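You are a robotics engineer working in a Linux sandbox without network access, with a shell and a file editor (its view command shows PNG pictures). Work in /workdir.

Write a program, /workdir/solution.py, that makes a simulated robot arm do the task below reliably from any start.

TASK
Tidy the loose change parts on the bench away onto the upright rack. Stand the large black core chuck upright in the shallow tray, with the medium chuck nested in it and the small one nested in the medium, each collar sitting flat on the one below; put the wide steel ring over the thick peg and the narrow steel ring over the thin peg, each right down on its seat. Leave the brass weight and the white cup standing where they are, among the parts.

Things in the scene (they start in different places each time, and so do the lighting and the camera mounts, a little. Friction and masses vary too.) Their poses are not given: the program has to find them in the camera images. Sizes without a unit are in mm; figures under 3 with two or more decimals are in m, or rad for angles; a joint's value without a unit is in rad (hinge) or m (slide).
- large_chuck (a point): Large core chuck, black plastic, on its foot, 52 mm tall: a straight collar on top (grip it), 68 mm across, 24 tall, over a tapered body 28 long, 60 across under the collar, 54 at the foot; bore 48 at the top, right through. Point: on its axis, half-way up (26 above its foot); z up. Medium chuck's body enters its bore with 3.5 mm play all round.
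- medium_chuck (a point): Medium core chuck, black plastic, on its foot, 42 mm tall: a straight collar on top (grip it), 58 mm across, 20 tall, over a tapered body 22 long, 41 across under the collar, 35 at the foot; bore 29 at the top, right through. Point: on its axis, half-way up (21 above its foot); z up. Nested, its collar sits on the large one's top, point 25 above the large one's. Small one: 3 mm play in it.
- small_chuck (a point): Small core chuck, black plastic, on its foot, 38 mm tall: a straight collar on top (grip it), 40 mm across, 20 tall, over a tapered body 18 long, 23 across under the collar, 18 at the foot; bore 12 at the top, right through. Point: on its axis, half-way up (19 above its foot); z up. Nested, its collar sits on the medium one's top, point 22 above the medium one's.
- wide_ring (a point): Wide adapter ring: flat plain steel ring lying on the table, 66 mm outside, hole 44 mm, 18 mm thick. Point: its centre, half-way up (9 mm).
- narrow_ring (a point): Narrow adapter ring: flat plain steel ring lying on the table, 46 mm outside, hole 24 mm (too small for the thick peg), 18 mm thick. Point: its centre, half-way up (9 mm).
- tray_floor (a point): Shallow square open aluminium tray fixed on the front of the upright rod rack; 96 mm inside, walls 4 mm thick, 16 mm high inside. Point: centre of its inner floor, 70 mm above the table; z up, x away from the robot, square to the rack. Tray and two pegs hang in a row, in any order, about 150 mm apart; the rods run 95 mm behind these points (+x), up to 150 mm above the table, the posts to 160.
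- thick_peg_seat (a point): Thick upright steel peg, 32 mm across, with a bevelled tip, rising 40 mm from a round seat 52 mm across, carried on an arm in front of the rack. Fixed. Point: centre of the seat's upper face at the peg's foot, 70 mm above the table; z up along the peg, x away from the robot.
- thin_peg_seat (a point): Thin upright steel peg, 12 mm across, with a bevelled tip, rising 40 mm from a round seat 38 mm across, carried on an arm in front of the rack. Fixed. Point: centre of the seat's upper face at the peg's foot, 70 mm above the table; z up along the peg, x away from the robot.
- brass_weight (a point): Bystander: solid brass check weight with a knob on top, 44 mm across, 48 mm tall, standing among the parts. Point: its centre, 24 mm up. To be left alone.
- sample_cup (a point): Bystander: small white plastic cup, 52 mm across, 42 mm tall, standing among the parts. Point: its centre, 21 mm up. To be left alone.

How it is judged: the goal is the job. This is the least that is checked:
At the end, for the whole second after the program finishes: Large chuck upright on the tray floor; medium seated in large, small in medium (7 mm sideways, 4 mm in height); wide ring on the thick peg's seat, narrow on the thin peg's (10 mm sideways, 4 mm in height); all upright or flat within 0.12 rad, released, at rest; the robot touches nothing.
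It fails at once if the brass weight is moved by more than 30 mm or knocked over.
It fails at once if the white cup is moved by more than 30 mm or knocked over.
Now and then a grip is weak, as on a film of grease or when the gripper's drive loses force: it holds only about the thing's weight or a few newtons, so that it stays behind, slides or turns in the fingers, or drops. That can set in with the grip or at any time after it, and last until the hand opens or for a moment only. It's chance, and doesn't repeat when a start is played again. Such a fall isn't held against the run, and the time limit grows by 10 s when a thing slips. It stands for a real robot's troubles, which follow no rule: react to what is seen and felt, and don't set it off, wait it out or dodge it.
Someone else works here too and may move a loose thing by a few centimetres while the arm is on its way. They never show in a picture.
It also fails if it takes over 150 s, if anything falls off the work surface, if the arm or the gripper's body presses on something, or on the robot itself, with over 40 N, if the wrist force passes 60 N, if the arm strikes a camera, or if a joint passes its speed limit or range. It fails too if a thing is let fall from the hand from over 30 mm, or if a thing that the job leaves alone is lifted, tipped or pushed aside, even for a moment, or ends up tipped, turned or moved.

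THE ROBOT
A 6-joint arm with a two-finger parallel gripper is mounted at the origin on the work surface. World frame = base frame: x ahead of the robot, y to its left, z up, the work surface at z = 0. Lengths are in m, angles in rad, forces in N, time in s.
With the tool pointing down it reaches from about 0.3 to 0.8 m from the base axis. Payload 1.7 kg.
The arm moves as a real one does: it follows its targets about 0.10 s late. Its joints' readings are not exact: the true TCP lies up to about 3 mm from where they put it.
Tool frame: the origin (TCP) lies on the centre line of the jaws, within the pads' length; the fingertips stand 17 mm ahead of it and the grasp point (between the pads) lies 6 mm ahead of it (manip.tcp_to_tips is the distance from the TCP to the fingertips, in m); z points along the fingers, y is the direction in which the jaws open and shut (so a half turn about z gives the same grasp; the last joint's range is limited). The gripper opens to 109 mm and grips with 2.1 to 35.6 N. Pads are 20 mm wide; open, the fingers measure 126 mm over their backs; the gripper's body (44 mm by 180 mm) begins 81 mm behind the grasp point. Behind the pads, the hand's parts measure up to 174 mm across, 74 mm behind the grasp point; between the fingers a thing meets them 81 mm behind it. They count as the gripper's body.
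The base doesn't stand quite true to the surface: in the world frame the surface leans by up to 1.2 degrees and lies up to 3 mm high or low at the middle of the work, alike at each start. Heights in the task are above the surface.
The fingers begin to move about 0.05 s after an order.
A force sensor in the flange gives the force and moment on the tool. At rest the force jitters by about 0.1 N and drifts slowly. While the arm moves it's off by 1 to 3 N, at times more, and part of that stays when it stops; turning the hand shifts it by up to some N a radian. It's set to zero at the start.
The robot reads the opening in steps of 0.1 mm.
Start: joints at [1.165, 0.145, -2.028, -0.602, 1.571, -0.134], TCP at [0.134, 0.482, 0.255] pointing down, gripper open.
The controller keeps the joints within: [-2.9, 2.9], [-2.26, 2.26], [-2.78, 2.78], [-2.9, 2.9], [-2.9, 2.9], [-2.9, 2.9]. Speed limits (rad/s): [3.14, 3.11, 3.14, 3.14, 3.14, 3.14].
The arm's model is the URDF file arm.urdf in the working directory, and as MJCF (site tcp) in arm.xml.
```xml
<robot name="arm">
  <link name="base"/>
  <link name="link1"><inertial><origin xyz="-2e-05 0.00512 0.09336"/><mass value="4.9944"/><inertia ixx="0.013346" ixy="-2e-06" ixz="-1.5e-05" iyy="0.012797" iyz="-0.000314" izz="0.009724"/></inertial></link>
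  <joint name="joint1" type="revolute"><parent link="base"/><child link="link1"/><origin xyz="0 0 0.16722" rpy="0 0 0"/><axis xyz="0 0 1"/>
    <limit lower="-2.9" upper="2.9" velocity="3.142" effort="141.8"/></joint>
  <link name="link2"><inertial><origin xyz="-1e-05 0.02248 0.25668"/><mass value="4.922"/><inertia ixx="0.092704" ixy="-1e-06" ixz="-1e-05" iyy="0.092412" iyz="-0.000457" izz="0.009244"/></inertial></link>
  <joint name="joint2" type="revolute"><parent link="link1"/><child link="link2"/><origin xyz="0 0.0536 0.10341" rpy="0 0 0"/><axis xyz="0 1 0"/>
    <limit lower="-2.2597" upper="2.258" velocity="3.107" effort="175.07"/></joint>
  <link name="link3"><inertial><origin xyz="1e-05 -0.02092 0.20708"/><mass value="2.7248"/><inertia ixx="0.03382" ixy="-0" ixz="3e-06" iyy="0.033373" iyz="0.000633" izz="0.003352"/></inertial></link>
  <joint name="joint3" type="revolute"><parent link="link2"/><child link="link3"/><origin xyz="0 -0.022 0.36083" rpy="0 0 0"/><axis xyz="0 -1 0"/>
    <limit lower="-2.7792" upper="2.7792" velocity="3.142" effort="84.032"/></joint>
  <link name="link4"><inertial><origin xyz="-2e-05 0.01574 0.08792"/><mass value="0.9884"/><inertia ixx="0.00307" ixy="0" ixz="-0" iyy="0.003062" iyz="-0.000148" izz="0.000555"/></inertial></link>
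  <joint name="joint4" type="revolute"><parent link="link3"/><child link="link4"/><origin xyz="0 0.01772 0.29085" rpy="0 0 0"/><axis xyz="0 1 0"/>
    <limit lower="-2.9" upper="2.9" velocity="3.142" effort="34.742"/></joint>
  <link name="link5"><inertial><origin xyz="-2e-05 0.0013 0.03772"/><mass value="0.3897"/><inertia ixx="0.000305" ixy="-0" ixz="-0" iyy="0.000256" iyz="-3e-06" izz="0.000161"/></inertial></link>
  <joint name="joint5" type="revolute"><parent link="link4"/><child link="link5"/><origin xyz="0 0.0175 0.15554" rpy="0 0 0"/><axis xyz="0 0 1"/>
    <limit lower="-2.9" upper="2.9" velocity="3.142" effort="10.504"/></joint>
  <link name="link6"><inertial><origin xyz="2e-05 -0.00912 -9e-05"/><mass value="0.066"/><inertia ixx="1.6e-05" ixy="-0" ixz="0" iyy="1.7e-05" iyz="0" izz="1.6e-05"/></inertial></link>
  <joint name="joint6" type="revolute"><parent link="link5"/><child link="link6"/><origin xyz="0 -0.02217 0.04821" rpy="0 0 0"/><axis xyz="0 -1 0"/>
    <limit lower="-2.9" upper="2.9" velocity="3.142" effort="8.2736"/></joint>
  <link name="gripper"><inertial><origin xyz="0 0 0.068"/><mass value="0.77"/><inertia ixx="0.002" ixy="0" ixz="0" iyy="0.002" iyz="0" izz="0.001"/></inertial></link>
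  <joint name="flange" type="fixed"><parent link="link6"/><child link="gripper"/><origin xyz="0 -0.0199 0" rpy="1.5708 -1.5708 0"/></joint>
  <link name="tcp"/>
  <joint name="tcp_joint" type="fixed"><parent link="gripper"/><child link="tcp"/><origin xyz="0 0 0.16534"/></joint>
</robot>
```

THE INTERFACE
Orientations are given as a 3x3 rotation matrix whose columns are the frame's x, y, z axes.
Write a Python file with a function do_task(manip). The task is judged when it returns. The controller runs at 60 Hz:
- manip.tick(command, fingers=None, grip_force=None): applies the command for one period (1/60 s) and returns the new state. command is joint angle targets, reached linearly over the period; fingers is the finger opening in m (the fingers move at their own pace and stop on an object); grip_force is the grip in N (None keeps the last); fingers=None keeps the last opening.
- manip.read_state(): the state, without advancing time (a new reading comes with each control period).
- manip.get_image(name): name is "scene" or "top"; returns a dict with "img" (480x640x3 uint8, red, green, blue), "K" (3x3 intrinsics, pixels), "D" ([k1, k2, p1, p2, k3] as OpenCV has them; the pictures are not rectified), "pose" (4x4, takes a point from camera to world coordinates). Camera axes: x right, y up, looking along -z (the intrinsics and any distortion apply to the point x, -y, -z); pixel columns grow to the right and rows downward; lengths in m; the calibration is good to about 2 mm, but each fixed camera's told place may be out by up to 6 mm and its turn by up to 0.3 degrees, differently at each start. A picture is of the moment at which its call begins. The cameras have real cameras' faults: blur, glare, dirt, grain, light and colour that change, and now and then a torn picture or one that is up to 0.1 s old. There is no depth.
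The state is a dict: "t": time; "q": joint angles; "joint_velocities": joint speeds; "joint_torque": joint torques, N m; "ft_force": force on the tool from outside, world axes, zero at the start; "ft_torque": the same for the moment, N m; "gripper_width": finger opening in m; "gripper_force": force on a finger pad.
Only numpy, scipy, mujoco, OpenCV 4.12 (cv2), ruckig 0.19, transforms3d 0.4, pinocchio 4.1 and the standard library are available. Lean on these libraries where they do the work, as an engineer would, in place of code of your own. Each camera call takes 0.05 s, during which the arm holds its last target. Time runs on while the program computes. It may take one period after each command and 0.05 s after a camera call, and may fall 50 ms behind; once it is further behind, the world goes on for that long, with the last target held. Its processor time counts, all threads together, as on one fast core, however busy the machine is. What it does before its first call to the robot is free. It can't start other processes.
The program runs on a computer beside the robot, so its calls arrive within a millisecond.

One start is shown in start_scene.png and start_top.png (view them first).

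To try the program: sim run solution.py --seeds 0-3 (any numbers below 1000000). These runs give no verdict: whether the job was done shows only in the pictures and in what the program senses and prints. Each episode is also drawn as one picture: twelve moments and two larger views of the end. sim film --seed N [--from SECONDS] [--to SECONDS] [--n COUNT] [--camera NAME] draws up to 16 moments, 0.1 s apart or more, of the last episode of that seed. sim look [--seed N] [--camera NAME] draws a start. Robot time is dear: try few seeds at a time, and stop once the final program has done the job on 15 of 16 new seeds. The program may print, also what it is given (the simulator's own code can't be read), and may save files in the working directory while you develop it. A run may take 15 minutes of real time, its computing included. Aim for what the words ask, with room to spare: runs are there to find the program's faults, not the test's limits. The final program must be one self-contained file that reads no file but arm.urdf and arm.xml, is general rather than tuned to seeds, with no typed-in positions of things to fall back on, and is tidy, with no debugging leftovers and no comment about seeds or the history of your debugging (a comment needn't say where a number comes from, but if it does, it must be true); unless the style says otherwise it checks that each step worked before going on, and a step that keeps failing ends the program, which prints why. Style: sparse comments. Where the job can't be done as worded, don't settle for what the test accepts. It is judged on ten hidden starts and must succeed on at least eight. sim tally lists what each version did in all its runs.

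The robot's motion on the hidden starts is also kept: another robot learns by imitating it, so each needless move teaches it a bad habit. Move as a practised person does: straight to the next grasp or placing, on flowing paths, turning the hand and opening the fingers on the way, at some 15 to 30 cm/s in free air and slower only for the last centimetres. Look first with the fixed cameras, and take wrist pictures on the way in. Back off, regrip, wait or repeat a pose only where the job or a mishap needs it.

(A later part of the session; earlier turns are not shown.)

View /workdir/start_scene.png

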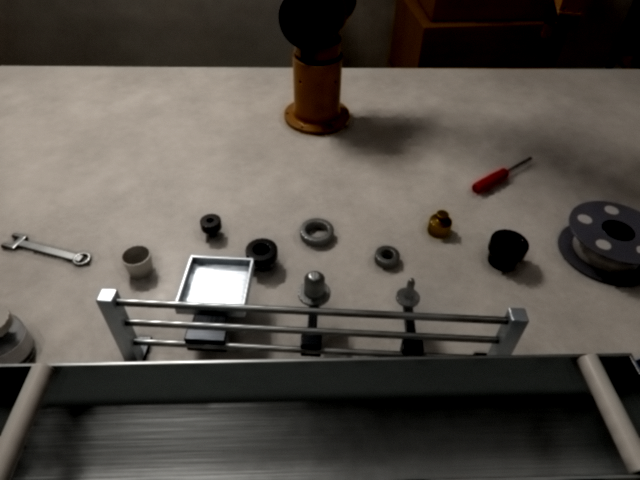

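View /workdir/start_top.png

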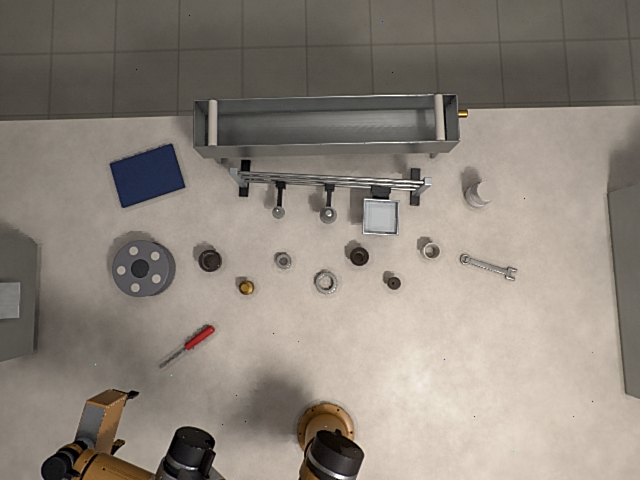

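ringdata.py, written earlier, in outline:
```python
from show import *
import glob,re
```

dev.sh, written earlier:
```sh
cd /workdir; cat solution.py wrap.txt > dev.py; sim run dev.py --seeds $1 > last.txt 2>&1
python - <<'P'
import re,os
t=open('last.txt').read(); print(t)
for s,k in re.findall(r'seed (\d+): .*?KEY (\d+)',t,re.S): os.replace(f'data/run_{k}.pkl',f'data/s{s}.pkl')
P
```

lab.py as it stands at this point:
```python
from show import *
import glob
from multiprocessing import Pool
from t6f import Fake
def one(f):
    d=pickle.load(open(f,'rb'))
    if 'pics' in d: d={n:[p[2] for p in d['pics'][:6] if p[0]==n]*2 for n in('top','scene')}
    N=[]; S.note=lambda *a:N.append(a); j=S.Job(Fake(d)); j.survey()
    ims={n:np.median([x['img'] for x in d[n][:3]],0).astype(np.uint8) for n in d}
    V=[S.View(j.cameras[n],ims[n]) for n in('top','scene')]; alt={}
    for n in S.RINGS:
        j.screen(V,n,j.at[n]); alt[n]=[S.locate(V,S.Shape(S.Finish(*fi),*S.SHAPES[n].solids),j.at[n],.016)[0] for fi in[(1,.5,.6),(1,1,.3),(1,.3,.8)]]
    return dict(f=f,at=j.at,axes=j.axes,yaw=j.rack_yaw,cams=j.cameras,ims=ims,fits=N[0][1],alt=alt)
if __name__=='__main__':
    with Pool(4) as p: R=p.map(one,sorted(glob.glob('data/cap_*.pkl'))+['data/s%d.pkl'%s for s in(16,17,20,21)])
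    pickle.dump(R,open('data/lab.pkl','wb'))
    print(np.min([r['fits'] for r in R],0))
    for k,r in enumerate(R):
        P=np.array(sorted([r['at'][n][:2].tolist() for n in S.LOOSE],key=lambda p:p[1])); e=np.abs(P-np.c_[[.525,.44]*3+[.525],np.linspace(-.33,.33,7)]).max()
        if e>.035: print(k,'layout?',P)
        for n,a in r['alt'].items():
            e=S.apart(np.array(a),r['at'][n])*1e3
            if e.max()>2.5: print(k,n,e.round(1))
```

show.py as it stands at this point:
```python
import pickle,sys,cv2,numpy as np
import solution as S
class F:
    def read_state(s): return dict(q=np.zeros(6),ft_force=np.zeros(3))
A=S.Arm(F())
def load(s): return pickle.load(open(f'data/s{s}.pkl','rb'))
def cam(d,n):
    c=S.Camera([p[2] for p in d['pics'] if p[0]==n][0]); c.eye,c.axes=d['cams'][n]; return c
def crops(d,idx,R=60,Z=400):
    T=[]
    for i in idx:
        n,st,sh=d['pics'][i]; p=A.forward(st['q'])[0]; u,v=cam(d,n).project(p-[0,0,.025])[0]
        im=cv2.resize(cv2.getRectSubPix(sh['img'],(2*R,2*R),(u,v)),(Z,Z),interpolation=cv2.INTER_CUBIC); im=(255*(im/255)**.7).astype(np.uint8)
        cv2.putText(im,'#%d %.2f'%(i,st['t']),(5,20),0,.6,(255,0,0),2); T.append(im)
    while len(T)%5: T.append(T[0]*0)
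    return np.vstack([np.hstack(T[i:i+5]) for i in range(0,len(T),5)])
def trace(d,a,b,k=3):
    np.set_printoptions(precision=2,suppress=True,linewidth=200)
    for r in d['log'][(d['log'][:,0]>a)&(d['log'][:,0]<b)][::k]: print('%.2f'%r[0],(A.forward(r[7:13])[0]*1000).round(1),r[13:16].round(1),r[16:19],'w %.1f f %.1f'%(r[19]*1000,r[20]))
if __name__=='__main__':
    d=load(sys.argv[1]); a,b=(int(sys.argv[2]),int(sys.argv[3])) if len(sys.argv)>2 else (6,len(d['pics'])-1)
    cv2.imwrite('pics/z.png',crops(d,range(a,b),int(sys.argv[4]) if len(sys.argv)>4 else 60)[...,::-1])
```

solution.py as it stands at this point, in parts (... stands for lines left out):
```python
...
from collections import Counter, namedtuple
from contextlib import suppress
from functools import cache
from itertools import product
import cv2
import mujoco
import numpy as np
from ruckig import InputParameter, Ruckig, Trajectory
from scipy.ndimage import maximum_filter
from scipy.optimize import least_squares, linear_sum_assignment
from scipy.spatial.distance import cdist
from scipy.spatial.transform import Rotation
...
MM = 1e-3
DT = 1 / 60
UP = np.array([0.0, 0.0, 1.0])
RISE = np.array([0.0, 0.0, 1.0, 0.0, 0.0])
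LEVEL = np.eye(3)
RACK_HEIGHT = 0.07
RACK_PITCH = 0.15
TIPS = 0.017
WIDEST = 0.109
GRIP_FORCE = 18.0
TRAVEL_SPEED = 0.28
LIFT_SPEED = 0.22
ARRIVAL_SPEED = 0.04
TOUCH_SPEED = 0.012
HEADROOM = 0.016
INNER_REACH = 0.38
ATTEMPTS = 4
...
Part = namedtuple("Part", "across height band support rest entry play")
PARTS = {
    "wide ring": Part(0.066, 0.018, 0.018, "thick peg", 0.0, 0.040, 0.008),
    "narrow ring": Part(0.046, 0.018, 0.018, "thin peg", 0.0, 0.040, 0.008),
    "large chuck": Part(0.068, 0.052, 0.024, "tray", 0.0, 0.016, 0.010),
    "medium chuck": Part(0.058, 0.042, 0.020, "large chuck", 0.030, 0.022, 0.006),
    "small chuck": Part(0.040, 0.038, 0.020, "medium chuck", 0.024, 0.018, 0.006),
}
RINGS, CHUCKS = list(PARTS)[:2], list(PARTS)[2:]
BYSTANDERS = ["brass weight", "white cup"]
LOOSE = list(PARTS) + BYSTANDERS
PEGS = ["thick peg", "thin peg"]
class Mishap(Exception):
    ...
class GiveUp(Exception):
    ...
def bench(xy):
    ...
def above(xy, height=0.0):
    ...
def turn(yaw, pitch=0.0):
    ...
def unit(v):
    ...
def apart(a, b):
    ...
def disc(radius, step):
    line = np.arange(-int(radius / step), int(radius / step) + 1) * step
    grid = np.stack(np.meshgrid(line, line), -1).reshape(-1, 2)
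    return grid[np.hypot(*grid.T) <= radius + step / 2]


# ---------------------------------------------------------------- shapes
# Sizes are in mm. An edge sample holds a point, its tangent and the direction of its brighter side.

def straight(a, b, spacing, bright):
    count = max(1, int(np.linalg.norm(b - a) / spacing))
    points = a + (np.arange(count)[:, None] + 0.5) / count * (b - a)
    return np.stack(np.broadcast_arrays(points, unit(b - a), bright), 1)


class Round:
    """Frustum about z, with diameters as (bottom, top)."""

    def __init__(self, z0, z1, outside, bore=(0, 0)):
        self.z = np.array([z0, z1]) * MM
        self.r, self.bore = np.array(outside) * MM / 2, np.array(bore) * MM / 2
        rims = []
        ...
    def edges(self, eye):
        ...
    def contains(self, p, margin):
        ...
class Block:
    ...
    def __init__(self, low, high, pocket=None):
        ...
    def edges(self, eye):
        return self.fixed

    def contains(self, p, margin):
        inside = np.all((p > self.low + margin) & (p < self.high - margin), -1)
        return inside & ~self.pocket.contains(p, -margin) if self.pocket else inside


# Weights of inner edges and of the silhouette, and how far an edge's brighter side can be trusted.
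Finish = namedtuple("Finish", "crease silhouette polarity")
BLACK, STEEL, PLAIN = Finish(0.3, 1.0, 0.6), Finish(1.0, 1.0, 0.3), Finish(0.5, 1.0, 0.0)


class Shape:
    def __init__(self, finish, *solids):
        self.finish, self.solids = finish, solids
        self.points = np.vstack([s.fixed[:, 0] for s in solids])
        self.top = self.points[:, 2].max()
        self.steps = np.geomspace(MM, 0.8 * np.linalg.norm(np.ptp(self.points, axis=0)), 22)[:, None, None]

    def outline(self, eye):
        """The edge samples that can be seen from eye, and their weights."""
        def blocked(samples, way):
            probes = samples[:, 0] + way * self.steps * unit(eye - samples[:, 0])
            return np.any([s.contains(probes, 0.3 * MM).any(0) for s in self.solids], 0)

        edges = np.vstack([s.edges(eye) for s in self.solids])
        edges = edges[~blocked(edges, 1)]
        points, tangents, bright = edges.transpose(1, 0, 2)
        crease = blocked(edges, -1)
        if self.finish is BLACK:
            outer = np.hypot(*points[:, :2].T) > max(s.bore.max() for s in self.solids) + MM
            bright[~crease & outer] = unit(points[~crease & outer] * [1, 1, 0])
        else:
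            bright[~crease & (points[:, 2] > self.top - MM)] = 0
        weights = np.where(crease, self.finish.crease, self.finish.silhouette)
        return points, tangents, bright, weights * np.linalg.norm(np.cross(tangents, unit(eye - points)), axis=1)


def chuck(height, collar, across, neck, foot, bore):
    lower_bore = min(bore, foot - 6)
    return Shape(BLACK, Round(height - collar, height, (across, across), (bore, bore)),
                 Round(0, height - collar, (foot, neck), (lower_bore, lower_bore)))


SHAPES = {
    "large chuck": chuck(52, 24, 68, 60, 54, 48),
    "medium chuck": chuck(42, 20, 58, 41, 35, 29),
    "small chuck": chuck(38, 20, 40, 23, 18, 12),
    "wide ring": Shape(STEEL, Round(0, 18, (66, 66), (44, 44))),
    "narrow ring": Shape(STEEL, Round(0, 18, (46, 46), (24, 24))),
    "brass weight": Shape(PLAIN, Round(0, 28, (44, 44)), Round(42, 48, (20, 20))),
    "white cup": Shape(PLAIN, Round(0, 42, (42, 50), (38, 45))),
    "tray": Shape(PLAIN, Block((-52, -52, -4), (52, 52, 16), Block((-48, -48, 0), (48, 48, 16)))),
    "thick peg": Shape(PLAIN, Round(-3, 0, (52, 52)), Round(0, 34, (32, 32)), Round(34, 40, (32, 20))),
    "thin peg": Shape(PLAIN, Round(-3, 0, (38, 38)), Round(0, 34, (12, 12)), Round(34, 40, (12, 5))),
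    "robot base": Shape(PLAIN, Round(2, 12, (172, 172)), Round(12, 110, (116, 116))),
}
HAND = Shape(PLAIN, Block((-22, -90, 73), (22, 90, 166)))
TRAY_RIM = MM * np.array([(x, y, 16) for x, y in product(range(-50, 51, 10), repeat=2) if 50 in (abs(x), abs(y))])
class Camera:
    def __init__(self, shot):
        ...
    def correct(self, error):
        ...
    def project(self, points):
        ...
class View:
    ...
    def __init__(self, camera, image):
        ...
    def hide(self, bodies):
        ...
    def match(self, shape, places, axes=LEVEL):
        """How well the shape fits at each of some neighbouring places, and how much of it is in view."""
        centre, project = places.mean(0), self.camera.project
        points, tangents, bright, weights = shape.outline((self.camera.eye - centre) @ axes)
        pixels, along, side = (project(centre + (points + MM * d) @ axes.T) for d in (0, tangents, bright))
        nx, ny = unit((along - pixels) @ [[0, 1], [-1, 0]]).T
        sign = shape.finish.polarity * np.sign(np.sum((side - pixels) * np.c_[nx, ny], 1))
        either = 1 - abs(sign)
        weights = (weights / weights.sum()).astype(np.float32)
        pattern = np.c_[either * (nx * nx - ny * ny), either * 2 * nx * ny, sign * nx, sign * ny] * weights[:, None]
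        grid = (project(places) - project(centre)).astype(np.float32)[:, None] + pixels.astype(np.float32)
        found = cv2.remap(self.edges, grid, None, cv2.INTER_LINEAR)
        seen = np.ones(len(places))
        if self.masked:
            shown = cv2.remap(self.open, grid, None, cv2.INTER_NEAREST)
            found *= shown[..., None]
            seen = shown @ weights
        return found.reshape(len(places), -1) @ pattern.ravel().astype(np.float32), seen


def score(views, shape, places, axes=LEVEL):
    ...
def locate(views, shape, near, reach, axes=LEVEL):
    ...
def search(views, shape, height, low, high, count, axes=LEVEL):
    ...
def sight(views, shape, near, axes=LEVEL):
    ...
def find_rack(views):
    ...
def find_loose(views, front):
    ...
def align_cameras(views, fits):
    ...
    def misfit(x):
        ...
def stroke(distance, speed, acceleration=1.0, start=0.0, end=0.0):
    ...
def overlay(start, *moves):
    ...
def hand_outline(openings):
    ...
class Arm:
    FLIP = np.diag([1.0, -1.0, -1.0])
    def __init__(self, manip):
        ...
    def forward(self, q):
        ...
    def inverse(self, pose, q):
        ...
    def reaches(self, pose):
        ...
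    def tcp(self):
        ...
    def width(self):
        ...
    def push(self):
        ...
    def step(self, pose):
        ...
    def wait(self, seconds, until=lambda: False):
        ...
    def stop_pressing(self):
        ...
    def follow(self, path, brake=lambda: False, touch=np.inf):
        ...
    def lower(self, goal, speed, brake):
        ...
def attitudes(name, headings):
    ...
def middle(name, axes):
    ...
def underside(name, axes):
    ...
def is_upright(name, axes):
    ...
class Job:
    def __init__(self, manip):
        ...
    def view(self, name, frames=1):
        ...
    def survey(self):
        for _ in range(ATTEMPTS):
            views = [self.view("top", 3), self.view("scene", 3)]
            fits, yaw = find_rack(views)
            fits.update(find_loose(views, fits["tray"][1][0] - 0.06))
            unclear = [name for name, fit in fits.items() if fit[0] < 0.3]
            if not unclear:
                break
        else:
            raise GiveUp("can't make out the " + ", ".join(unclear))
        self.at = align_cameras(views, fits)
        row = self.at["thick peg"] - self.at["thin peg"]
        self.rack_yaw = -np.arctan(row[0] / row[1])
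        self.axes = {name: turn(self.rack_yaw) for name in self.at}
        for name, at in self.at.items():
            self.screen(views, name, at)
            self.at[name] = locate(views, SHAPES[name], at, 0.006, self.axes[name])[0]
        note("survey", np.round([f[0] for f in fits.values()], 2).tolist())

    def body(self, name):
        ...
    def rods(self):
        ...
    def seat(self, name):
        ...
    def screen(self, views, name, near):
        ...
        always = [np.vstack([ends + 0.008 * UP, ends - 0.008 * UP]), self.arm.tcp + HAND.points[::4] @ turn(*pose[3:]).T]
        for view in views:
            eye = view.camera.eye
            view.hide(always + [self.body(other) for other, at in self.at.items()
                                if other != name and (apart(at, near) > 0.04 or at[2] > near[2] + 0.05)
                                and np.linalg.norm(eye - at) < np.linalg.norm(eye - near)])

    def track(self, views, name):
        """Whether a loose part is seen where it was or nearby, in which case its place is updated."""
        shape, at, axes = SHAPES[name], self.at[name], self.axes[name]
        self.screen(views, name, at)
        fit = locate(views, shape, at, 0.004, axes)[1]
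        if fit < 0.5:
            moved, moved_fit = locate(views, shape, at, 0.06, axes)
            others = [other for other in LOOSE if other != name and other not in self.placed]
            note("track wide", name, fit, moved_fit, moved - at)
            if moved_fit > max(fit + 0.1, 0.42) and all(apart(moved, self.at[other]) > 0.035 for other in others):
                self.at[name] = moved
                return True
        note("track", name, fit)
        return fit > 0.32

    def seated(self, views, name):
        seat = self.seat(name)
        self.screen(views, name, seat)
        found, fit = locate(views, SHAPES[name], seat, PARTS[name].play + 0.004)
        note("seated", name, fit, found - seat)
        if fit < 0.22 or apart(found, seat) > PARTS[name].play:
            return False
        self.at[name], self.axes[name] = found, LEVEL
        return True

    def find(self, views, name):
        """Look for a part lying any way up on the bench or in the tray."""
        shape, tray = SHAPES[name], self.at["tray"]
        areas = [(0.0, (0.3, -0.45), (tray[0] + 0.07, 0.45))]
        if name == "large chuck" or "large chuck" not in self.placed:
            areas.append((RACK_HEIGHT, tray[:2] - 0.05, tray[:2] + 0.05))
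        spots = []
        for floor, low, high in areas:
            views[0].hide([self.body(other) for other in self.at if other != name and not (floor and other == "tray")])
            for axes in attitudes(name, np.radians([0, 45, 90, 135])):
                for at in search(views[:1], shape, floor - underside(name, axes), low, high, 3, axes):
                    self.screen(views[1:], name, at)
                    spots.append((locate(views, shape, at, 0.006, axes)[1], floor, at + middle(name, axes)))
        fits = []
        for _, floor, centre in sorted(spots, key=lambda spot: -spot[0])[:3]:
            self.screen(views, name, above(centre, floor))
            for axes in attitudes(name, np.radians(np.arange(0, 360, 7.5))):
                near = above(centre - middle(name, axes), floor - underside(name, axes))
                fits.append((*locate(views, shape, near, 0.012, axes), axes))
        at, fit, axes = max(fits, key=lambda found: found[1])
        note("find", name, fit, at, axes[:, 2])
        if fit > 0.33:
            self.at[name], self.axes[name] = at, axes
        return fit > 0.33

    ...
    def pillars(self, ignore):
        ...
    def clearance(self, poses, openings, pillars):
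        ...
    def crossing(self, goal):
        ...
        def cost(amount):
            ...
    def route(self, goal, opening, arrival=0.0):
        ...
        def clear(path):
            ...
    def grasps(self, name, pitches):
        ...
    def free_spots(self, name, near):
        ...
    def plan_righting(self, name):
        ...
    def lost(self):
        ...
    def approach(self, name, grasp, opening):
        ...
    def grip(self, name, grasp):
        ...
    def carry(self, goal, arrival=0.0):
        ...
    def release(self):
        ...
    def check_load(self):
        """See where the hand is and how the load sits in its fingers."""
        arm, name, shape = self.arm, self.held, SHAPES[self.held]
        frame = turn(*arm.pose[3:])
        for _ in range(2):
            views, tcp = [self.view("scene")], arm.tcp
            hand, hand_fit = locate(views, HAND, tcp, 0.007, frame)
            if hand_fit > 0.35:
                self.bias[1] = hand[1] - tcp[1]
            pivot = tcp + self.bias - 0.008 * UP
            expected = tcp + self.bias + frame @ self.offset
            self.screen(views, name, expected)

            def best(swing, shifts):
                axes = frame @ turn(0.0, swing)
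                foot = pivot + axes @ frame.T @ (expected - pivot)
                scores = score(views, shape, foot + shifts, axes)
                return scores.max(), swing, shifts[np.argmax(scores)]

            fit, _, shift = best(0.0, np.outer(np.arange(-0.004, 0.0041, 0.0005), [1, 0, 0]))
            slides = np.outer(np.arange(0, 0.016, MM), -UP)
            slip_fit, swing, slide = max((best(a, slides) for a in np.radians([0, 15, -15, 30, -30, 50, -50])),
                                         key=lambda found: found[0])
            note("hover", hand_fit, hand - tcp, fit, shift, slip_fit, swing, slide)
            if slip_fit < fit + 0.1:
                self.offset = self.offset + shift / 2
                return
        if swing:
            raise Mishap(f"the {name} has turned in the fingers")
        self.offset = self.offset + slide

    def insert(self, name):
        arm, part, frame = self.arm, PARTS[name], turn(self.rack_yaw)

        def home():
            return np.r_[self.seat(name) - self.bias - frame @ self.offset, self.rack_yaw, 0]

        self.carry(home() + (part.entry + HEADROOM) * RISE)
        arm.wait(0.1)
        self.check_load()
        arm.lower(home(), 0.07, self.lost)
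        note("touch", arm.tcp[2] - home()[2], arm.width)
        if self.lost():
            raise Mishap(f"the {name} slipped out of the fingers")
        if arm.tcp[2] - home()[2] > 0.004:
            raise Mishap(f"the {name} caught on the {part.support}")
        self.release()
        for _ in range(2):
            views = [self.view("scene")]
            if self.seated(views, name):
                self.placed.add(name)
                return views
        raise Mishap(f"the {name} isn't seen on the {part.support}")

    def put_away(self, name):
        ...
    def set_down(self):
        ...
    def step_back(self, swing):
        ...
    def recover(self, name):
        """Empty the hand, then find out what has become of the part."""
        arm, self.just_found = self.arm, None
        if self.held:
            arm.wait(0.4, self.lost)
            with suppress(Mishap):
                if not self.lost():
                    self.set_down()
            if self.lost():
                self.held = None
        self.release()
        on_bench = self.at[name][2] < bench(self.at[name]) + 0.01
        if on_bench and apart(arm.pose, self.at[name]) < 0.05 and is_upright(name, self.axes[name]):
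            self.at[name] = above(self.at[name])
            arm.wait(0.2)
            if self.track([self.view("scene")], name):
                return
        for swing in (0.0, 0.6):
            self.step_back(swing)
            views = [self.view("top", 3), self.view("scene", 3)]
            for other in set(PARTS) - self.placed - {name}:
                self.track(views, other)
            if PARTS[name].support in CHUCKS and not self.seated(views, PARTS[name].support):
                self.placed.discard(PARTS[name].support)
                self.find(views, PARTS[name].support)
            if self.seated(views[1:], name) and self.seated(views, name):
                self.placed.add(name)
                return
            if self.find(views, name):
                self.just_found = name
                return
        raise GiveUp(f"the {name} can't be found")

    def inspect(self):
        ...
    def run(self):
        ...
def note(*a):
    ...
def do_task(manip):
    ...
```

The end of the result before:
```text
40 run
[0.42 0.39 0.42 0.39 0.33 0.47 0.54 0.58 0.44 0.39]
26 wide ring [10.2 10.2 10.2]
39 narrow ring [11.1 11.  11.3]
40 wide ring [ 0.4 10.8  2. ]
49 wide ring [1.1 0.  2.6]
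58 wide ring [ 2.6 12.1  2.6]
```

```bash
cd /workdir; cat > learn.py <<'E'
from show import *
import ringdata
from scipy.optimize import minimize
np.set_printoptions(precision=2,suppress=True,linewidth=200)
G=S.disc(.016,.0013); GD=np.hypot(*G.T)
def feats(v,name,at):
    sh=S.SHAPES[name]; rd=sh.solids[0]; cm=v.camera
    sh.finish=S.Finish(.5,1,0); P,T,B,W=sh.outline(cm.eye-at); r=np.hypot(*P[:,:2].T)
    cs=np.linalg.norm(np.cross(T,S.unit(cm.eye-at-P)),axis=1); crease=W/cs<.75
    top=P[:,2]>.0175; bot=P[:,2]<.0005; outer=r>rd.r[0]-.001
    cls=np.select([top&outer&~crease,top&outer&crease,top&~outer&crease,top&~outer&~crease,bot&outer,bot&~outer],[0,1,2,3,4,5],4)
    mid=S.Round(0,18,((rd.r[0]+rd.bore[0])*1e3,)*2).fixed; mid=mid[mid[:,0,2]>.01]
    tot=cs.sum()
    P=np.r_[P,mid[:,0]]; T=np.r_[T,mid[:,1]]; cls=np.r_[cls,[6]*len(mid)]; cs=np.r_[cs,np.linalg.norm(np.cross(mid[:,1],S.unit(cm.eye-at)),axis=1)]
    px,al,sd=(cm.project(at+P+.001*d) for d in(0,T,S.unit(P*[1,1,0])))
    nx,ny=S.unit((al-px)@[[0,1],[-1,0]]).T; sg=np.sign(np.sum((sd-px)*np.c_[nx,ny],1))
    grid=((cm.project(at+np.c_[G,0*GD])-cm.project(at))[:,None]+px).astype(np.float32)
    f=cv2.remap(v.edges,grid,None,cv2.INTER_LINEAR)*cv2.remap(v.open,grid,None,0)[...,None]
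    u=(f[...,0]*(nx*nx-ny*ny)+f[...,1]*2*nx*ny)*cs/tot; s=(f[...,2]*nx+f[...,3]*ny)*sg*cs/tot
    M=np.eye(7)[cls]; return np.c_[u@M,s@M]
D={'top':[],'scene':[],'pre':[],'hover':[]}
for r in pickle.load(open('data/lab.pkl','rb')):
    V=[S.View(r['cams'][n],r['ims'][n]) for n in('top','scene')]; j=S.Job(Fake({})) if 0 else S.Job(F()); j.at,j.axes,j.rack_yaw=r['at'],r['axes'],r['yaw']
    for n in S.RINGS:
        j.screen(V,n,r['at'][n])
        for v,k in zip(V,('top','scene')): D[k].append(feats(v,n,r['alt'][n][0]))
for c in ringdata.cases():
    if c['s']!=20: D['pre'].append(feats(c['pre'][0],c['name'],c['truth']-[c['dx']*.7,0,0]))
    D['hover'].append(feats(c['hover'][0],c['name'],c['htruth']))
D={k:np.array(v) for k,v in D.items()}; D['both']=(D['top']+D['scene'])/2
pickle.dump(D,open('data/feat.pkl','wb'))
E
python learn.py >/dev/null; cat > learn2.py <<'E'
import pickle,numpy as np,solution as S
from scipy.optimize import minimize
from scipy.special import logsumexp
np.set_printoptions(precision=2,suppress=True,linewidth=200)
G=S.disc(.016,.0013); GD=np.hypot(*G.T); D=pickle.load(open('data/feat.pkl','rb'))
def rep(n,w):
    o=''
    for k,X in D.items():
        s=X@w; t=s[:,GD<.003].max(1); m=(t-s[:,GD>.006].max(1))/t; b=G[s.argmax(1)]*1e3
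        o+=' | %s %s t%.2f/%.2f b%.1f'%(k,np.sort(m)[:3],t.min(),np.median(t),b[:,0].mean())
    print(n,o)
def fin(c,s,p,neg=0): return np.array([s,c*(1-p),c*(1-p),s,s*(1-p),s*(1-p),-neg, 0,-c*p,c*p,0,s*p,-s*p,0])
for f in[(1,.5,.6),(1,1,.3),(1,1,.3,.5),(1,1,.3,1),(1,1,.5,1)]: rep(f,fin(*f))
def loss(w):
    L=0
    for k in('top','scene','pre','hover'):
        s=D[k]@w*30; L+=np.mean(logsumexp(s,1)-logsumexp(s[:,GD<.0025],1))
    return L+.05*w@w
w=minimize(loss,fin(1,1,.3)).x; print(w.reshape(2,7)); rep('learned',w)
E
python learn2.py
```

```text
(1, 0.5, 0.6)  | top [-0.39 -0.28 -0.22] t0.00/0.00 b-2.9 | scene [0.09 0.11 0.21] t0.09/0.42 b0.2 | pre [-0.12 -0.01  0.01] t0.22/0.32 b1.7 | hover [-0.1  -0.1   0.03] t0.11/0.24 b0.7 | both [0.05 0.09 0.11] t0.05/0.25 b0.1
(1, 1, 0.3)  | top [-0.23 -0.19 -0.16] t0.00/0.00 b-2.7 | scene [0.08 0.15 0.16] t0.18/0.61 b-0.1 | pre [0.02 0.04 0.05] t0.38/0.51 b0.9 | hover [0.21 0.24 0.27] t0.24/0.42 b0.5 | both [-0.02 -0.01  0.02] t0.09/0.38 b0.0
(1, 1, 0.3, 0.5)  | top [-0.23 -0.22 -0.16] t0.00/0.00 b-3.0 | scene [0.07 0.25 0.25] t0.17/0.59 b-0.1 | pre [-0.03  0.04  0.12] t0.34/0.48 b1.0 | hover [0.18 0.23 0.25] t0.22/0.40 b0.4 | both [-0.01  0.    0.05] t0.09/0.36 b-0.0
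(1, 1, 0.3, 1)  | top [-0.3  -0.28 -0.2 ] t0.00/0.00 b-2.8 | scene [0.05 0.3  0.31] t0.17/0.56 b-0.0 | pre [-0.12 -0.02  0.21] t0.31/0.45 b1.1 | hover [0.09 0.2  0.2 ] t0.19/0.39 b0.4 | both [0.01 0.02 0.02] t0.08/0.34 b-0.0
(1, 1, 0.5, 1)  | top [-0.82 -0.56 -0.36] t0.00/0.00 b-3.0 | scene [0.06 0.31 0.31] t0.17/0.56 b-0.0 | pre [-0.15 -0.01  0.2 ] t0.31/0.46 b1.1 | hover [-0.01  0.17  0.17] t0.18/0.37 b0.4 | both [-0.04 -0.01  0.06] t0.09/0.33 b0.0
[[ 1.49  0.53  0.91  1.15  0.84  0.96 -0.47]
 [ 0.57 -0.21  1.07  0.47  0.44  0.26 -0.32]]
learned  | top [-0.    0.01  0.05] t0.00/0.00 b-2.9 | scene [0.21 0.28 0.3 ] t0.37/0.85 b-0.1 | pre [0.09 0.14 0.17] t0.46/0.74 b0.7 | hover [0.14 0.21 0.22] t0.33/0.52 b0.9 | both [0.18 0.19 0.2 ] t0.18/0.51 b-0.0
/workdir/solution.py:253: RuntimeWarning: invalid value encountered in cast
  hull = cv2.convexHull(self.camera.project(points).round().astype(np.int32))
/workdir/learn2.py:9: RuntimeWarning: invalid value encountered in divide
  s=X@w; t=s[:,GD<.003].max(1); m=(t-s[:,GD>.006].max(1))/t; b=G[s.argmax(1)]*1e3
```

```bash
cd /workdir; sed -i 's/q=np.zeros(6)/q=np.array([1.165, 0.145, -2.028, -0.602, 1.571, -0.134])/' show.py; python learn.py >/dev/null; cat >> learn2.py <<'E'
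for w in ([1.5,.5,1,1,1,1,-.5, .5,-.3,1,.5,.5,.3,-.3],[1.5,.5,1,1,1,1,0, .5,-.3,1,.5,.5,.3,0],[1.5,.5,1,1,1,1,0, .5,0,1,.5,.5,0,0],[1,.5,1,1,1,1,0, 0,-.5,1,0,.5,0,0]): rep(w,np.array(w))
E
python learn2.py
```

```text
(1, 0.5, 0.6)  | top [-0.39 -0.33 -0.28] t0.16/0.27 b-0.4 | scene [0.09 0.11 0.21] t0.09/0.42 b0.2 | pre [-0.12 -0.01  0.01] t0.22/0.32 b1.7 | hover [-0.1  -0.1   0.03] t0.11/0.24 b0.7 | both [0.05 0.16 0.19] t0.16/0.34 b0.0
(1, 1, 0.3)  | top [-0.23 -0.19 -0.18] t0.35/0.49 b-0.2 | scene [0.08 0.15 0.16] t0.18/0.61 b-0.1 | pre [0.02 0.04 0.05] t0.38/0.51 b0.9 | hover [0.21 0.24 0.27] t0.24/0.42 b0.5 | both [-0.09 -0.02 -0.01] t0.33/0.54 b0.0
(1, 1, 0.3, 0.5)  | top [-0.23 -0.22 -0.2 ] t0.34/0.45 b-0.7 | scene [0.07 0.25 0.25] t0.17/0.59 b-0.1 | pre [-0.03  0.04  0.12] t0.34/0.48 b1.0 | hover [0.18 0.23 0.25] t0.22/0.40 b0.4 | both [-0.09 -0.01  0.  ] t0.31/0.50 b-0.0
(1, 1, 0.3, 1)  | top [-0.3  -0.28 -0.23] t0.32/0.42 b-0.5 | scene [0.05 0.3  0.31] t0.17/0.56 b-0.0 | pre [-0.12 -0.02  0.21] t0.31/0.45 b1.1 | hover [0.09 0.2  0.2 ] t0.19/0.39 b0.4 | both [-0.08  0.01  0.02] t0.30/0.47 b-0.0
(1, 1, 0.5, 1)  | top [-0.82 -0.56 -0.44] t0.24/0.36 b-0.7 | scene [0.06 0.31 0.31] t0.17/0.56 b-0.0 | pre [-0.15 -0.01  0.2 ] t0.31/0.46 b1.1 | hover [-0.01  0.17  0.17] t0.18/0.37 b0.4 | both [-0.1  -0.04 -0.01] t0.27/0.44 b0.1
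[[ 1.48  0.4   0.93  1.3   0.7   0.99 -0.43]
 [ 0.63 -0.23  1.17  0.6   0.62  0.32 -0.46]]
learned  | top [-0.01  0.03  0.04] t0.57/0.75 b-0.7 | scene [0.24 0.28 0.29] t0.38/0.87 b-0.0 | pre [0.08 0.14 0.18] t0.46/0.75 b0.7 | hover [0.09 0.21 0.21] t0.33/0.53 b1.0 | both [0.14 0.21 0.22] t0.53/0.80 b-0.1
[1.5, 0.5, 1, 1, 1, 1, -0.5, 0.5, -0.3, 1, 0.5, 0.5, 0.3, -0.3]  | top [0.01 0.01 0.04] t0.56/0.75 b-0.7 | scene [0.2  0.28 0.31] t0.36/0.88 b-0.1 | pre [0.05 0.15 0.16] t0.48/0.75 b0.7 | hover [0.09 0.14 0.15] t0.33/0.53 b0.8 | both [0.13 0.18 0.2 ] t0.53/0.79 b-0.1
[1.5, 0.5, 1, 1, 1, 1, 0, 0.5, -0.3, 1, 0.5, 0.5, 0.3, 0]  | top [-0.02 -0.01  0.02] t0.57/0.79 b-0.6 | scene [0.19 0.22 0.25] t0.36/0.92 b-0.1 | pre [0.09 0.1  0.1 ] t0.52/0.81 b0.5 | hover [0.14 0.19 0.2 ] t0.37/0.55 b0.7 | both [0.08 0.13 0.17] t0.55/0.83 b-0.1
[1.5, 0.5, 1, 1, 1, 1, 0, 0.5, 0, 1, 0.5, 0.5, 0, 0]  | top [-0.1 -0.1 -0.1] t0.58/0.74 b-0.5 | scene [0.13 0.15 0.19] t0.36/0.90 b-0.2 | pre [0.   0.1  0.13] t0.52/0.80 b0.5 | hover [0.12 0.22 0.22] t0.38/0.55 b0.6 | both [-0.01  0.07  0.08] t0.53/0.81 b-0.1
[1, 0.5, 1, 1, 1, 1, 0, 0, -0.5, 1, 0, 0.5, 0, 0]  | top [-0.04  0.    0.06] t0.42/0.65 b-0.7 | scene [0.01 0.1  0.19] t0.19/0.80 b0.0 | pre [-0.02  0.05  0.08] t0.45/0.64 b1.0 | hover [-0.11  0.07  0.12] t0.25/0.47 b0.4 | both [0.08 0.16 0.17] t0.42/0.71 b-0.1
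```

```bash
cd /workdir; python - <<'E'
s=open('solution.py').read()
def rep(a,b):
    global s
    assert s.count(a)==1,a
    s=s.replace(a,b)
def between(a,b,new):
    global s
    i=s.index(a); j=s.index(b,i); s=s[:i]+new+s[j:]
between("# Sizes are in mm. An edge","class Round",'''# Sizes are in mm. An edge sample is a row of point, tangent, outward direction and kind.

RIM, BORE_RIM, WALL, BORE_FOOT, FACE = range(5)

# By kind of edge, against the background and against the thing itself:
# the worth of any contrast across it, and of its outward side being the brighter.
PLAIN = np.array([[(1, 0), (0.5, 0)]] * 4 + [[(0, 0), (0, 0)]])
BLACK = np.array([[(0.4, 0.6), (0.12, -0.18)], [(0.4, 0), (0.12, 0.18)], [(0.4, 0.6), (0.12, 0.18)],
                  [(0.4, -0.6), (0.12, -0.18)], [(0, 0), (0, 0)]])
STEEL = np.array([[(1.5, 0.6), (0.4, -0.2)], [(1.3, 0.6), (0.9, 1.2)], [(0.7, 0.6), (0.7, 0.6)],
                  [(1.0, 0.3), (1.0, 0.3)], [(-0.4, -0.4), (-0.4, -0.4)]])


def straight(a, b, spacing, out):
    count = max(1, int(np.linalg.norm(b - a) / spacing))
    points = a + (np.arange(count)[:, None] + 0.5) / count * (b - a)
    return np.c_[points, np.tile([*unit(b - a), *out, WALL], (count, 1))]


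''')
between("        rims = []","    def edges",'''        face = (self.r[1] + self.bore[1]) / 2 if self.bore[1] else 0
        circles = []
        for z, r, kind in [*zip(self.z, self.r, (WALL, RIM)), *zip(self.z, self.bore, (BORE_FOOT, BORE_RIM)),
                           (self.z[1], face, FACE)]:
            a = np.linspace(0, 2 * np.pi, int(2 * np.pi * r / 0.004), endpoint=False)
            out = np.c_[np.cos(a), np.sin(a), 0 * a]
            circles.append(np.c_[r * out + z * UP, np.cross(UP, out), out, np.full(len(a), kind)])
        self.fixed = np.vstack(circles)

''')
between("# Weights of inner edges","class Shape","")
rep("s.fixed[:, 0] for","s.fixed[:, :3] for")
rep("        self.top = self.points[:, 2].max()\n","")
between('        """The edge samples that can','def chuck(','''        """The edge samples that can be seen from eye, and their worth."""
        def blocked(points, way):
            probes = points + way * self.steps * unit(eye - points)
            return np.any([s.contains(probes, 0.3 * MM).any(0) for s in self.solids], 0)

        edges = np.vstack([s.edges(eye) for s in self.solids])
        edges = edges[self.finish[edges[:, 9].astype(int)].any((1, 2))]
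        points, tangents, out, kinds = np.hsplit(edges[~blocked(edges[:, :3], 1)], 3 * np.arange(1, 4))
        worth = self.finish[kinds[:, 0].astype(int), blocked(points, -1).astype(int)]
        return points, tangents, out, worth * np.linalg.norm(np.cross(tangents, unit(eye - points)), axis=1)[:, None]


''')
between("        points, tangents, bright, weights = shape.outline","        grid = (project",'''        points, tangents, out, worth = shape.outline((self.camera.eye - centre) @ axes)
        pixels, along, side = (project(centre + (points + MM * d) @ axes.T) for d in (0, tangents, out))
        nx, ny = unit((along - pixels) @ [[0, 1], [-1, 0]]).T
        weights = np.abs(worth).sum(1) * (worth[:, 0] > 0)
        either, signed = worth.T / weights.sum()
        signed = signed * np.sign(np.sum((side - pixels) * np.c_[nx, ny], 1))
        pattern = np.c_[either * (nx * nx - ny * ny), either * 2 * nx * ny, signed * nx, signed * ny]
''')
rep("seen = shown @ weights","seen = shown @ weights / weights.sum()")
rep("self.at[name] = locate(views, SHAPES[name], at, 0.006, self.axes[name])[0]","self.at[name] = locate(views, SHAPES[name], at, 0.014 if name in RINGS else 0.006, self.axes[name])[0]")
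# hover check
between("            fit, _, shift = best(","    def insert(",'''            fit, _, shift = best(0.0, np.outer(np.arange(-0.004, 0.0041, 0.0005), frame[:, 0]))
            # From this camera a slide down looks like a shift outwards, and is the likelier of the two.
            steps = np.arange(0, 0.016, MM)[:, None]
            slips = [best(0.0, np.vstack([-steps * UP, -steps * frame[:, 0]]))]
            slips += [best(swing, -steps * UP) for swing in np.radians([15, -15, 30, -30, 50, -50])]
            slip_fit, swing, slide = max(slips, key=lambda slip: slip[0] - 0.05 * bool(slip[1]))
            note("hover", hand_fit, hand - tcp, fit, shift, slip_fit, swing, slide)
            if slip_fit < fit + 0.07 + 0.05 * bool(swing):
                self.offset = self.offset + frame.T @ shift / 2
                return
        if swing:
            raise Mishap(f"the {name} has turned in the fingers")
        self.offset = self.offset + frame.T @ slide

''')
# tracking
between('        """Whether a loose part is seen','    def seated(','''        """Whether a loose part is seen where it was or nearby; its place is updated if it has moved."""
        shape, at, axes = SHAPES[name], self.at[name], self.axes[name]
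        self.screen(views, name, at)
        found, fit = locate(views, shape, at, 0.003, axes)
        if fit < 0.55:
            moved, moved_fit = locate(views, shape, at, 0.06, axes)
            others = [other for other in LOOSE if other != name and other not in self.placed]
            note("track wide", name, fit, moved_fit, moved - at)
            if moved_fit > max(fit + 0.06, 0.4) and all(apart(moved, self.at[other]) > 0.035 for other in others):
                found, fit = moved, moved_fit
        note("track", name, fit, found - at)
        if fit > 0.4 and apart(found, at) > 0.003:
            self.at[name] = found
        return fit > 0.3

''')
rep("""        if on_bench and apart(arm.pose, self.at[name]) < 0.05 and is_upright(name, self.axes[name]):
            self.at[name] = above(self.at[name])
            arm.wait(0.2)
            if self.track([self.view("scene")], name):
                return
""","""        if on_bench and is_upright(name, self.axes[name]):
            self.at[name] = above(self.at[name])
            if self.track([self.view("scene")], name, 0.45):
                return
""")
rep("def track(self, views, name):","def track(self, views, name, enough=0.3):")
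rep("        return fit > 0.3\n","        return fit > enough\n")
open('solution.py','w').write(s)
s=open('lab.py').read()
s=s.replace("alt[n]=[S.locate(V,S.Shape(S.Finish(*fi),*S.SHAPES[n].solids),j.at[n],.016)[0] for fi in[(1,.5,.6),(1,1,.3),(1,.3,.8)]]","alt[n]=OLD[f]['alt'][n][:1]").replace("def one(f):","OLD={r['f']:r for r in pickle.load(open('data/lab.pkl','rb'))}\ndef one(f):").replace("open('data/lab.pkl','wb')","open('data/lab2.pkl','wb')").replace("+['data/s%d.pkl'%s for s in(16,17,20,21)]","+['data/s%d.pkl'%s for s in(16,17,20,21)]").replace("        for n,a in r['alt']","        e={n:round(S.apart(r['at'][n],OLD[r['f']]['at'][n])*1e3,1) for n in r['at']}; e={n:v for n,v in e.items() if v>2}\n        if e: print(k,e)\n        for n,a in r['alt']")
open('lab.py','w').write(s)
E
OMP_NUM_THREADS=1 python lab.py;  python - <<'E'
from show import *
R=pickle.load(open('data/lab2.pkl','rb')); T=[]
for k,r in enumerate(R):
  for n in S.PEGS:
    V=[S.View(r['cams'][c],r['ims'][c]) for c in('top','scene')]
    a=[S.locate([v],S.SHAPES[n],r['at'][n],.008) for v in V]; e=[S.apart(x[0],r['at'][n])*1e3 for x in a]
    if max(e)>2.5: print(k,n,np.round(e,1),[round(x[1],2) for x in a])
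  P=np.array([r['at'][n] for n in S.PEGS+['tray']]); dev=((P-P[0])@S.turn(r['yaw']))[2,0]*1e3
  if abs(dev)>3: print(k,'row',dev)
E
```

```text
[0.42 0.39 0.42 0.35 0.34 0.5  0.55 0.59 0.44 0.39]
11 {'wide ring': np.float64(2.6)}
11 wide ring [3.1]
26 {'wide ring': np.float64(10.1)}
39 {'narrow ring': np.float64(11.1)}
7 row 3.5452733182160667
17 thick peg [9.1 0.6] [0.26, 0.52]
42 row 3.70782453440995
```

```bash
cd /workdir; sed -i 's/if fit\[0\] < 0.3\]/if fit[0] < 0.25]/' solution.py; bash dev.sh 20-21 "[('wide ring',0.05,'open',0.2),('large chuck',0.7,'open',0.15),('small chuck',0.7,'open',0.15)]" | grep -v -e KEY -e "track wide" -e gripped | cut -c1-250
```

```text
seed 20: ran (57.68 s, 4.62 s of it while the program computed)
  peaks (forces smoothed over 0.04 s; joint_speed as a share of its limit): {'wrist_N': 4.94, 'joint_speed': 0.43}; upsets: ['chuck_large was moved 26 mm at 8.3 s']
  printed:
    0.00 #5 survey [0.52, 0.53, 0.58, 0.35, 0.59, 0.62, 0.66, 0.68, 0.69, 0.57]
    0.00 #5 plan narrow ring [528.3 106.7  19.5  28.7   0. ] 0.082 None
    3.66 #6 track narrow ring 0.4948 [ 0.8  0.  -0. ]
    5.84 #7 hover 0.6152 [-2.  0.  0.] 0.3602 [-2.  -0.1 -0. ] 0.3737 0.0 [-2.  -0.1 -0. ]
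    7.26 #7 touch -0.0001 0.046
    7.41 #8 seated narrow ring 0.5317 [ 1.2 -0.4 -0. ]
    7.41 #8 plan wide ring [ 529.4 -126.9   17.7   28.7    0. ] 0.102 None
    9.88 #9 INJECT ('wide ring', 0.05, 'open', 0.2) [ 528.7 -127.1   16.5]
    Trying again: the wide ring slipped out of the fingers.
    12.06 #16 track medium chuck 0.6597 [0. 0. 0.]
    12.06 #16 track large chuck 0.6044 [-20.8  16.    0.3]
    12.06 #16 track small chuck 0.6978 [-0.4  0.   0. ]
    12.06 #16 seated wide ring 0.1228 [-10.4   0.    0.1]
    12.06 #16 find wide ring 0.4029 [ 529.8 -126.    -3.8] [   0.    0. 1000.]
    12.06 #16 plan wide ring [ 529.8 -126.    17.7   28.7    0. ] 0.102 None
    17.20 #18 hover 0.495 [-2.4  1.2  0. ] 0.3201 [0. 0. 0.] 0.3392 0.0 [-0. -0. -0.]
    18.62 #18 touch -0.0002 0.0667
    18.77 #19 seated wide ring 0.4724 [ 1.6 -0.8 -0. ]
    18.77 #19 track large chuck 0.7454 [-0.8 -0.4  0. ]
    18.77 #19 plan large chuck [ 506.5 -314.3   44.4   28.7    0. ] 0.104 None
    21.10 #20 track large chuck 0.7403 [-0.8 -0.4  0. ]
    22.73 #20 INJECT ('large chuck', 0.7, 'open', 0.15) [ 561.  -266.   142.8]
    Trying again: the large chuck slipped out of the fingers.
    23.67 #21 track large chuck 0.4221 [ -2.8 -58.   -0.4]
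    25.27 #27 track medium chuck 0.6618 [0. 0. 0.]
    25.27 #27 track small chuck 0.6929 [-0.4  0.   0. ]
    25.27 #27 seated large chuck 0.0793 [10.  -4.8 -0.1]
    25.27 #27 find large chuck 0.4959 [ 505.8 -399.2   28.2] [   0. 1000.    0.]
    25.27 #27 plan large chuck [ 505.8 -360.4   34.2 1570.8    0. ] 0.104 [ 520.  -287.2   34.9 1570.8    0. ]
    29.70 #28 track large chuck 0.3412 [-1.2 -0.4  0. ]
    32.68 #28 plan large chuck [ 519.3 -286.2   34.8 1570.8    0. ] 0.104 [ 520.  -287.2   34.9 1570.8    0. ]
    33.32 #29 track large chuck 0.3333 [-0.8 -1.2 -0. ]
    36.00 #29 plan large chuck [ 520.1 -287.5   35.2 1570.8    0. ] 0.104 [ 520.  -287.2   34.9 1570.8    0. ]
    36.63 #30 track large chuck 0.3265 [-0.4 -1.2 -0. ]
    39.32 #30 plan large chuck [ 519.6 -287.8   35.1 1570.8    0. ] 0.104 [ 520.  -287.2   34.9 1570.8    0. ]
    39.95 #31 track large chuck 0.3248 [-0.8 -1.2 -0. ]
    42.62 #31 plan large chuck [ 519.3 -287.7   35.  1570.8    0. ] 0.104 [ 520.  -287.2   34.9 1570.8    0. ]
    43.25 #32 track large chuck 0.3282 [ 0. -2. -0.]
    45.95 #32 plan large chuck [ 520.  -288.    35.2 1570.8    0. ] 0.104 [ 520.  -287.2   34.9 1570.8    0. ]
    46.58 #33 track large chuck 0.3293 [ 0.  -1.6 -0. ]
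    49.08 #33 plan large chuck [ 519.4 -288.3   37.3 1570.8    0. ] 0.104 [ 520.  -287.2   34.9 1570.8    0. ]
    49.72 #34 track large chuck 0.3295 [ 1.2 -0.8 -0. ]
    52.08 #34 plan large chuck [ 518.8 -287.    37.2 1570.8    0. ] 0.104 [ 520.  -287.2   34.9 1570.8    0. ]
    52.72 #35 track large chuck 0.3266 [ 2.  -1.2 -0. ]
    Stopped: the large chuck can't be taken up standing.
seed 21: ran (55.39 s, 3.12 s of it while the program computed)
  peaks (forces smoothed over 0.04 s; joint_speed as a share of its limit): {'wrist_N': 6.45, 'joint_speed': 0.41}
  printed:
    0.00 #5 survey [0.46, 0.53, 0.58, 0.51, 0.57, 0.54, 0.61, 0.76, 0.61, 0.59]
    0.00 #5 plan narrow ring [442.6 234.9  21.1 -56.8   0. ] 0.082 None
    3.40 #6 track narrow ring 0.5582 [ 0.  -0.4 -0. ]
    5.97 #7 hover 0.4722 [-3.6  0.8  0. ] 0.3201 [-1.   0.1  0. ] 0.3307 0.0 [-1.   0.1  0. ]
    7.38 #7 touch 0.0 0.0446
    7.53 #8 seated narrow ring 0.5278 [ 0.8  0.  -0. ]
    7.53 #8 plan wide ring [535.7 115.7  19.6 -56.8   0. ] 0.102 None
    10.03 #9 INJECT ('wide ring', 0.05, 'open', 0.2) [535.  115.7  18.4]
    Trying again: the wide ring slipped out of the fingers.
    11.00 #10 plan wide ring [535.7 115.7  19.6 -56.8   0. ] 0.102 None
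    13.90 #12 hover 0.5288 [-4.  2.  0.] 0.374 [-2.5  0.1  0. ] 0.384 0.0 [-3.   0.2  0. ]
    15.32 #12 touch -0.0001 0.0666
    15.47 #13 seated wide ring 0.4742 [0.  0.8 0. ]
    15.47 #13 track large chuck 0.6433 [ 0.4  0.  -0. ]
    15.47 #13 plan large chuck [ 516.8 -122.5   45.8  -56.8    0. ] 0.104 None
    17.20 #14 track large chuck 0.6036 [ 0.4  0.  -0. ]
    18.83 #14 INJECT ('large chuck', 0.7, 'open', 0.15) [ 538.7 -130.4  142.5]
    Trying again: the large chuck slipped out of the fingers.
    19.77 #15 track large chuck 0.0657 [-1.2 -1.2 -0. ]
    21.32 #21 track medium chuck 0.5955 [0. 0. 0.]
    21.32 #21 track small chuck 0.763 [0. 0. 0.]
    21.32 #21 seated large chuck 0.1627 [ 12.  -10.   -0.2]
    21.32 #21 find large chuck 0.5429 [ 476.6 -149.6   48.4] [    0.     0. -1000.]
    21.32 #21 plan large chuck [  476.4  -155.8    20.  -1627.6   785.4] 0.104 [  500.1  -122.4    36.7 -1570.8  -785.4]
    25.27 #22 track large chuck 0.5024 [0.  0.4 0. ]
    29.48 #22 plan large chuck [  500.5  -133.4    38.  -1570.8     0. ] 0.104 [  500.   -136.     36.4 -1570.8     0. ]
    30.81 #23 track large chuck 0.2688 [-4.  -2.8  0. ]
    30.81 #24 track large chuck 0.3234 [-4.  -2.8  0. ]
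    33.39 #24 plan large chuck [  499.   -136.     37.9 -1570.8     0. ] 0.104 [  500.   -136.     36.4 -1570.8     0. ]
    34.02 #25 track large chuck 0.3437 [ 2. -4. -0.]
    36.69 #25 plan large chuck [  500.4  -137.2    37.4 -1570.8     0. ] 0.104 [  500.   -136.     36.4 -1570.8     0. ]
    37.33 #26 track large chuck 0.3625 [ 1.6 -3.6 -0. ]
    39.94 #26 plan large chuck [  499.5  -136.4    37.4 -1570.8     0. ] 0.104 [  500.   -136.     36.4 -1570.8     0. ]
    40.58 #27 track large chuck 0.3638 [ 2.4 -4.  -0. ]
    43.21 #27 plan large chuck [  500.   -137.1    37.4 -1570.8     0. ] 0.104 [  500.   -136.     36.4 -1570.8     0. ]
    43.84 #28 track large chuck 0.3661 [ 1.6 -4.  -0. ]
    46.48 #28 plan large chuck [  499.7  -136.5    37.4 -1570.8     0. ] 0.104 [  500.   -136.     36.4 -1570.8     0. ]
    47.11 #29 track large chuck 0.3729 [ 2. -4. -0.]
    49.71 #29 plan large chuck [  499.2  -136.7    37.3 -1570.8     0. ] 0.104 [  500.   -136.     36.4 -1570.8     0. ]
    50.34 #30 track large chuck 0.3626 [ 2.4 -4.  -0. ]
    Stopped: the large chuck can't be taken up standing.
seed 20 drawn, picture: /workdir/pics/film_81_20.png
seed 21 drawn, picture: /workdir/pics/film_81_21.png
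2 run
```

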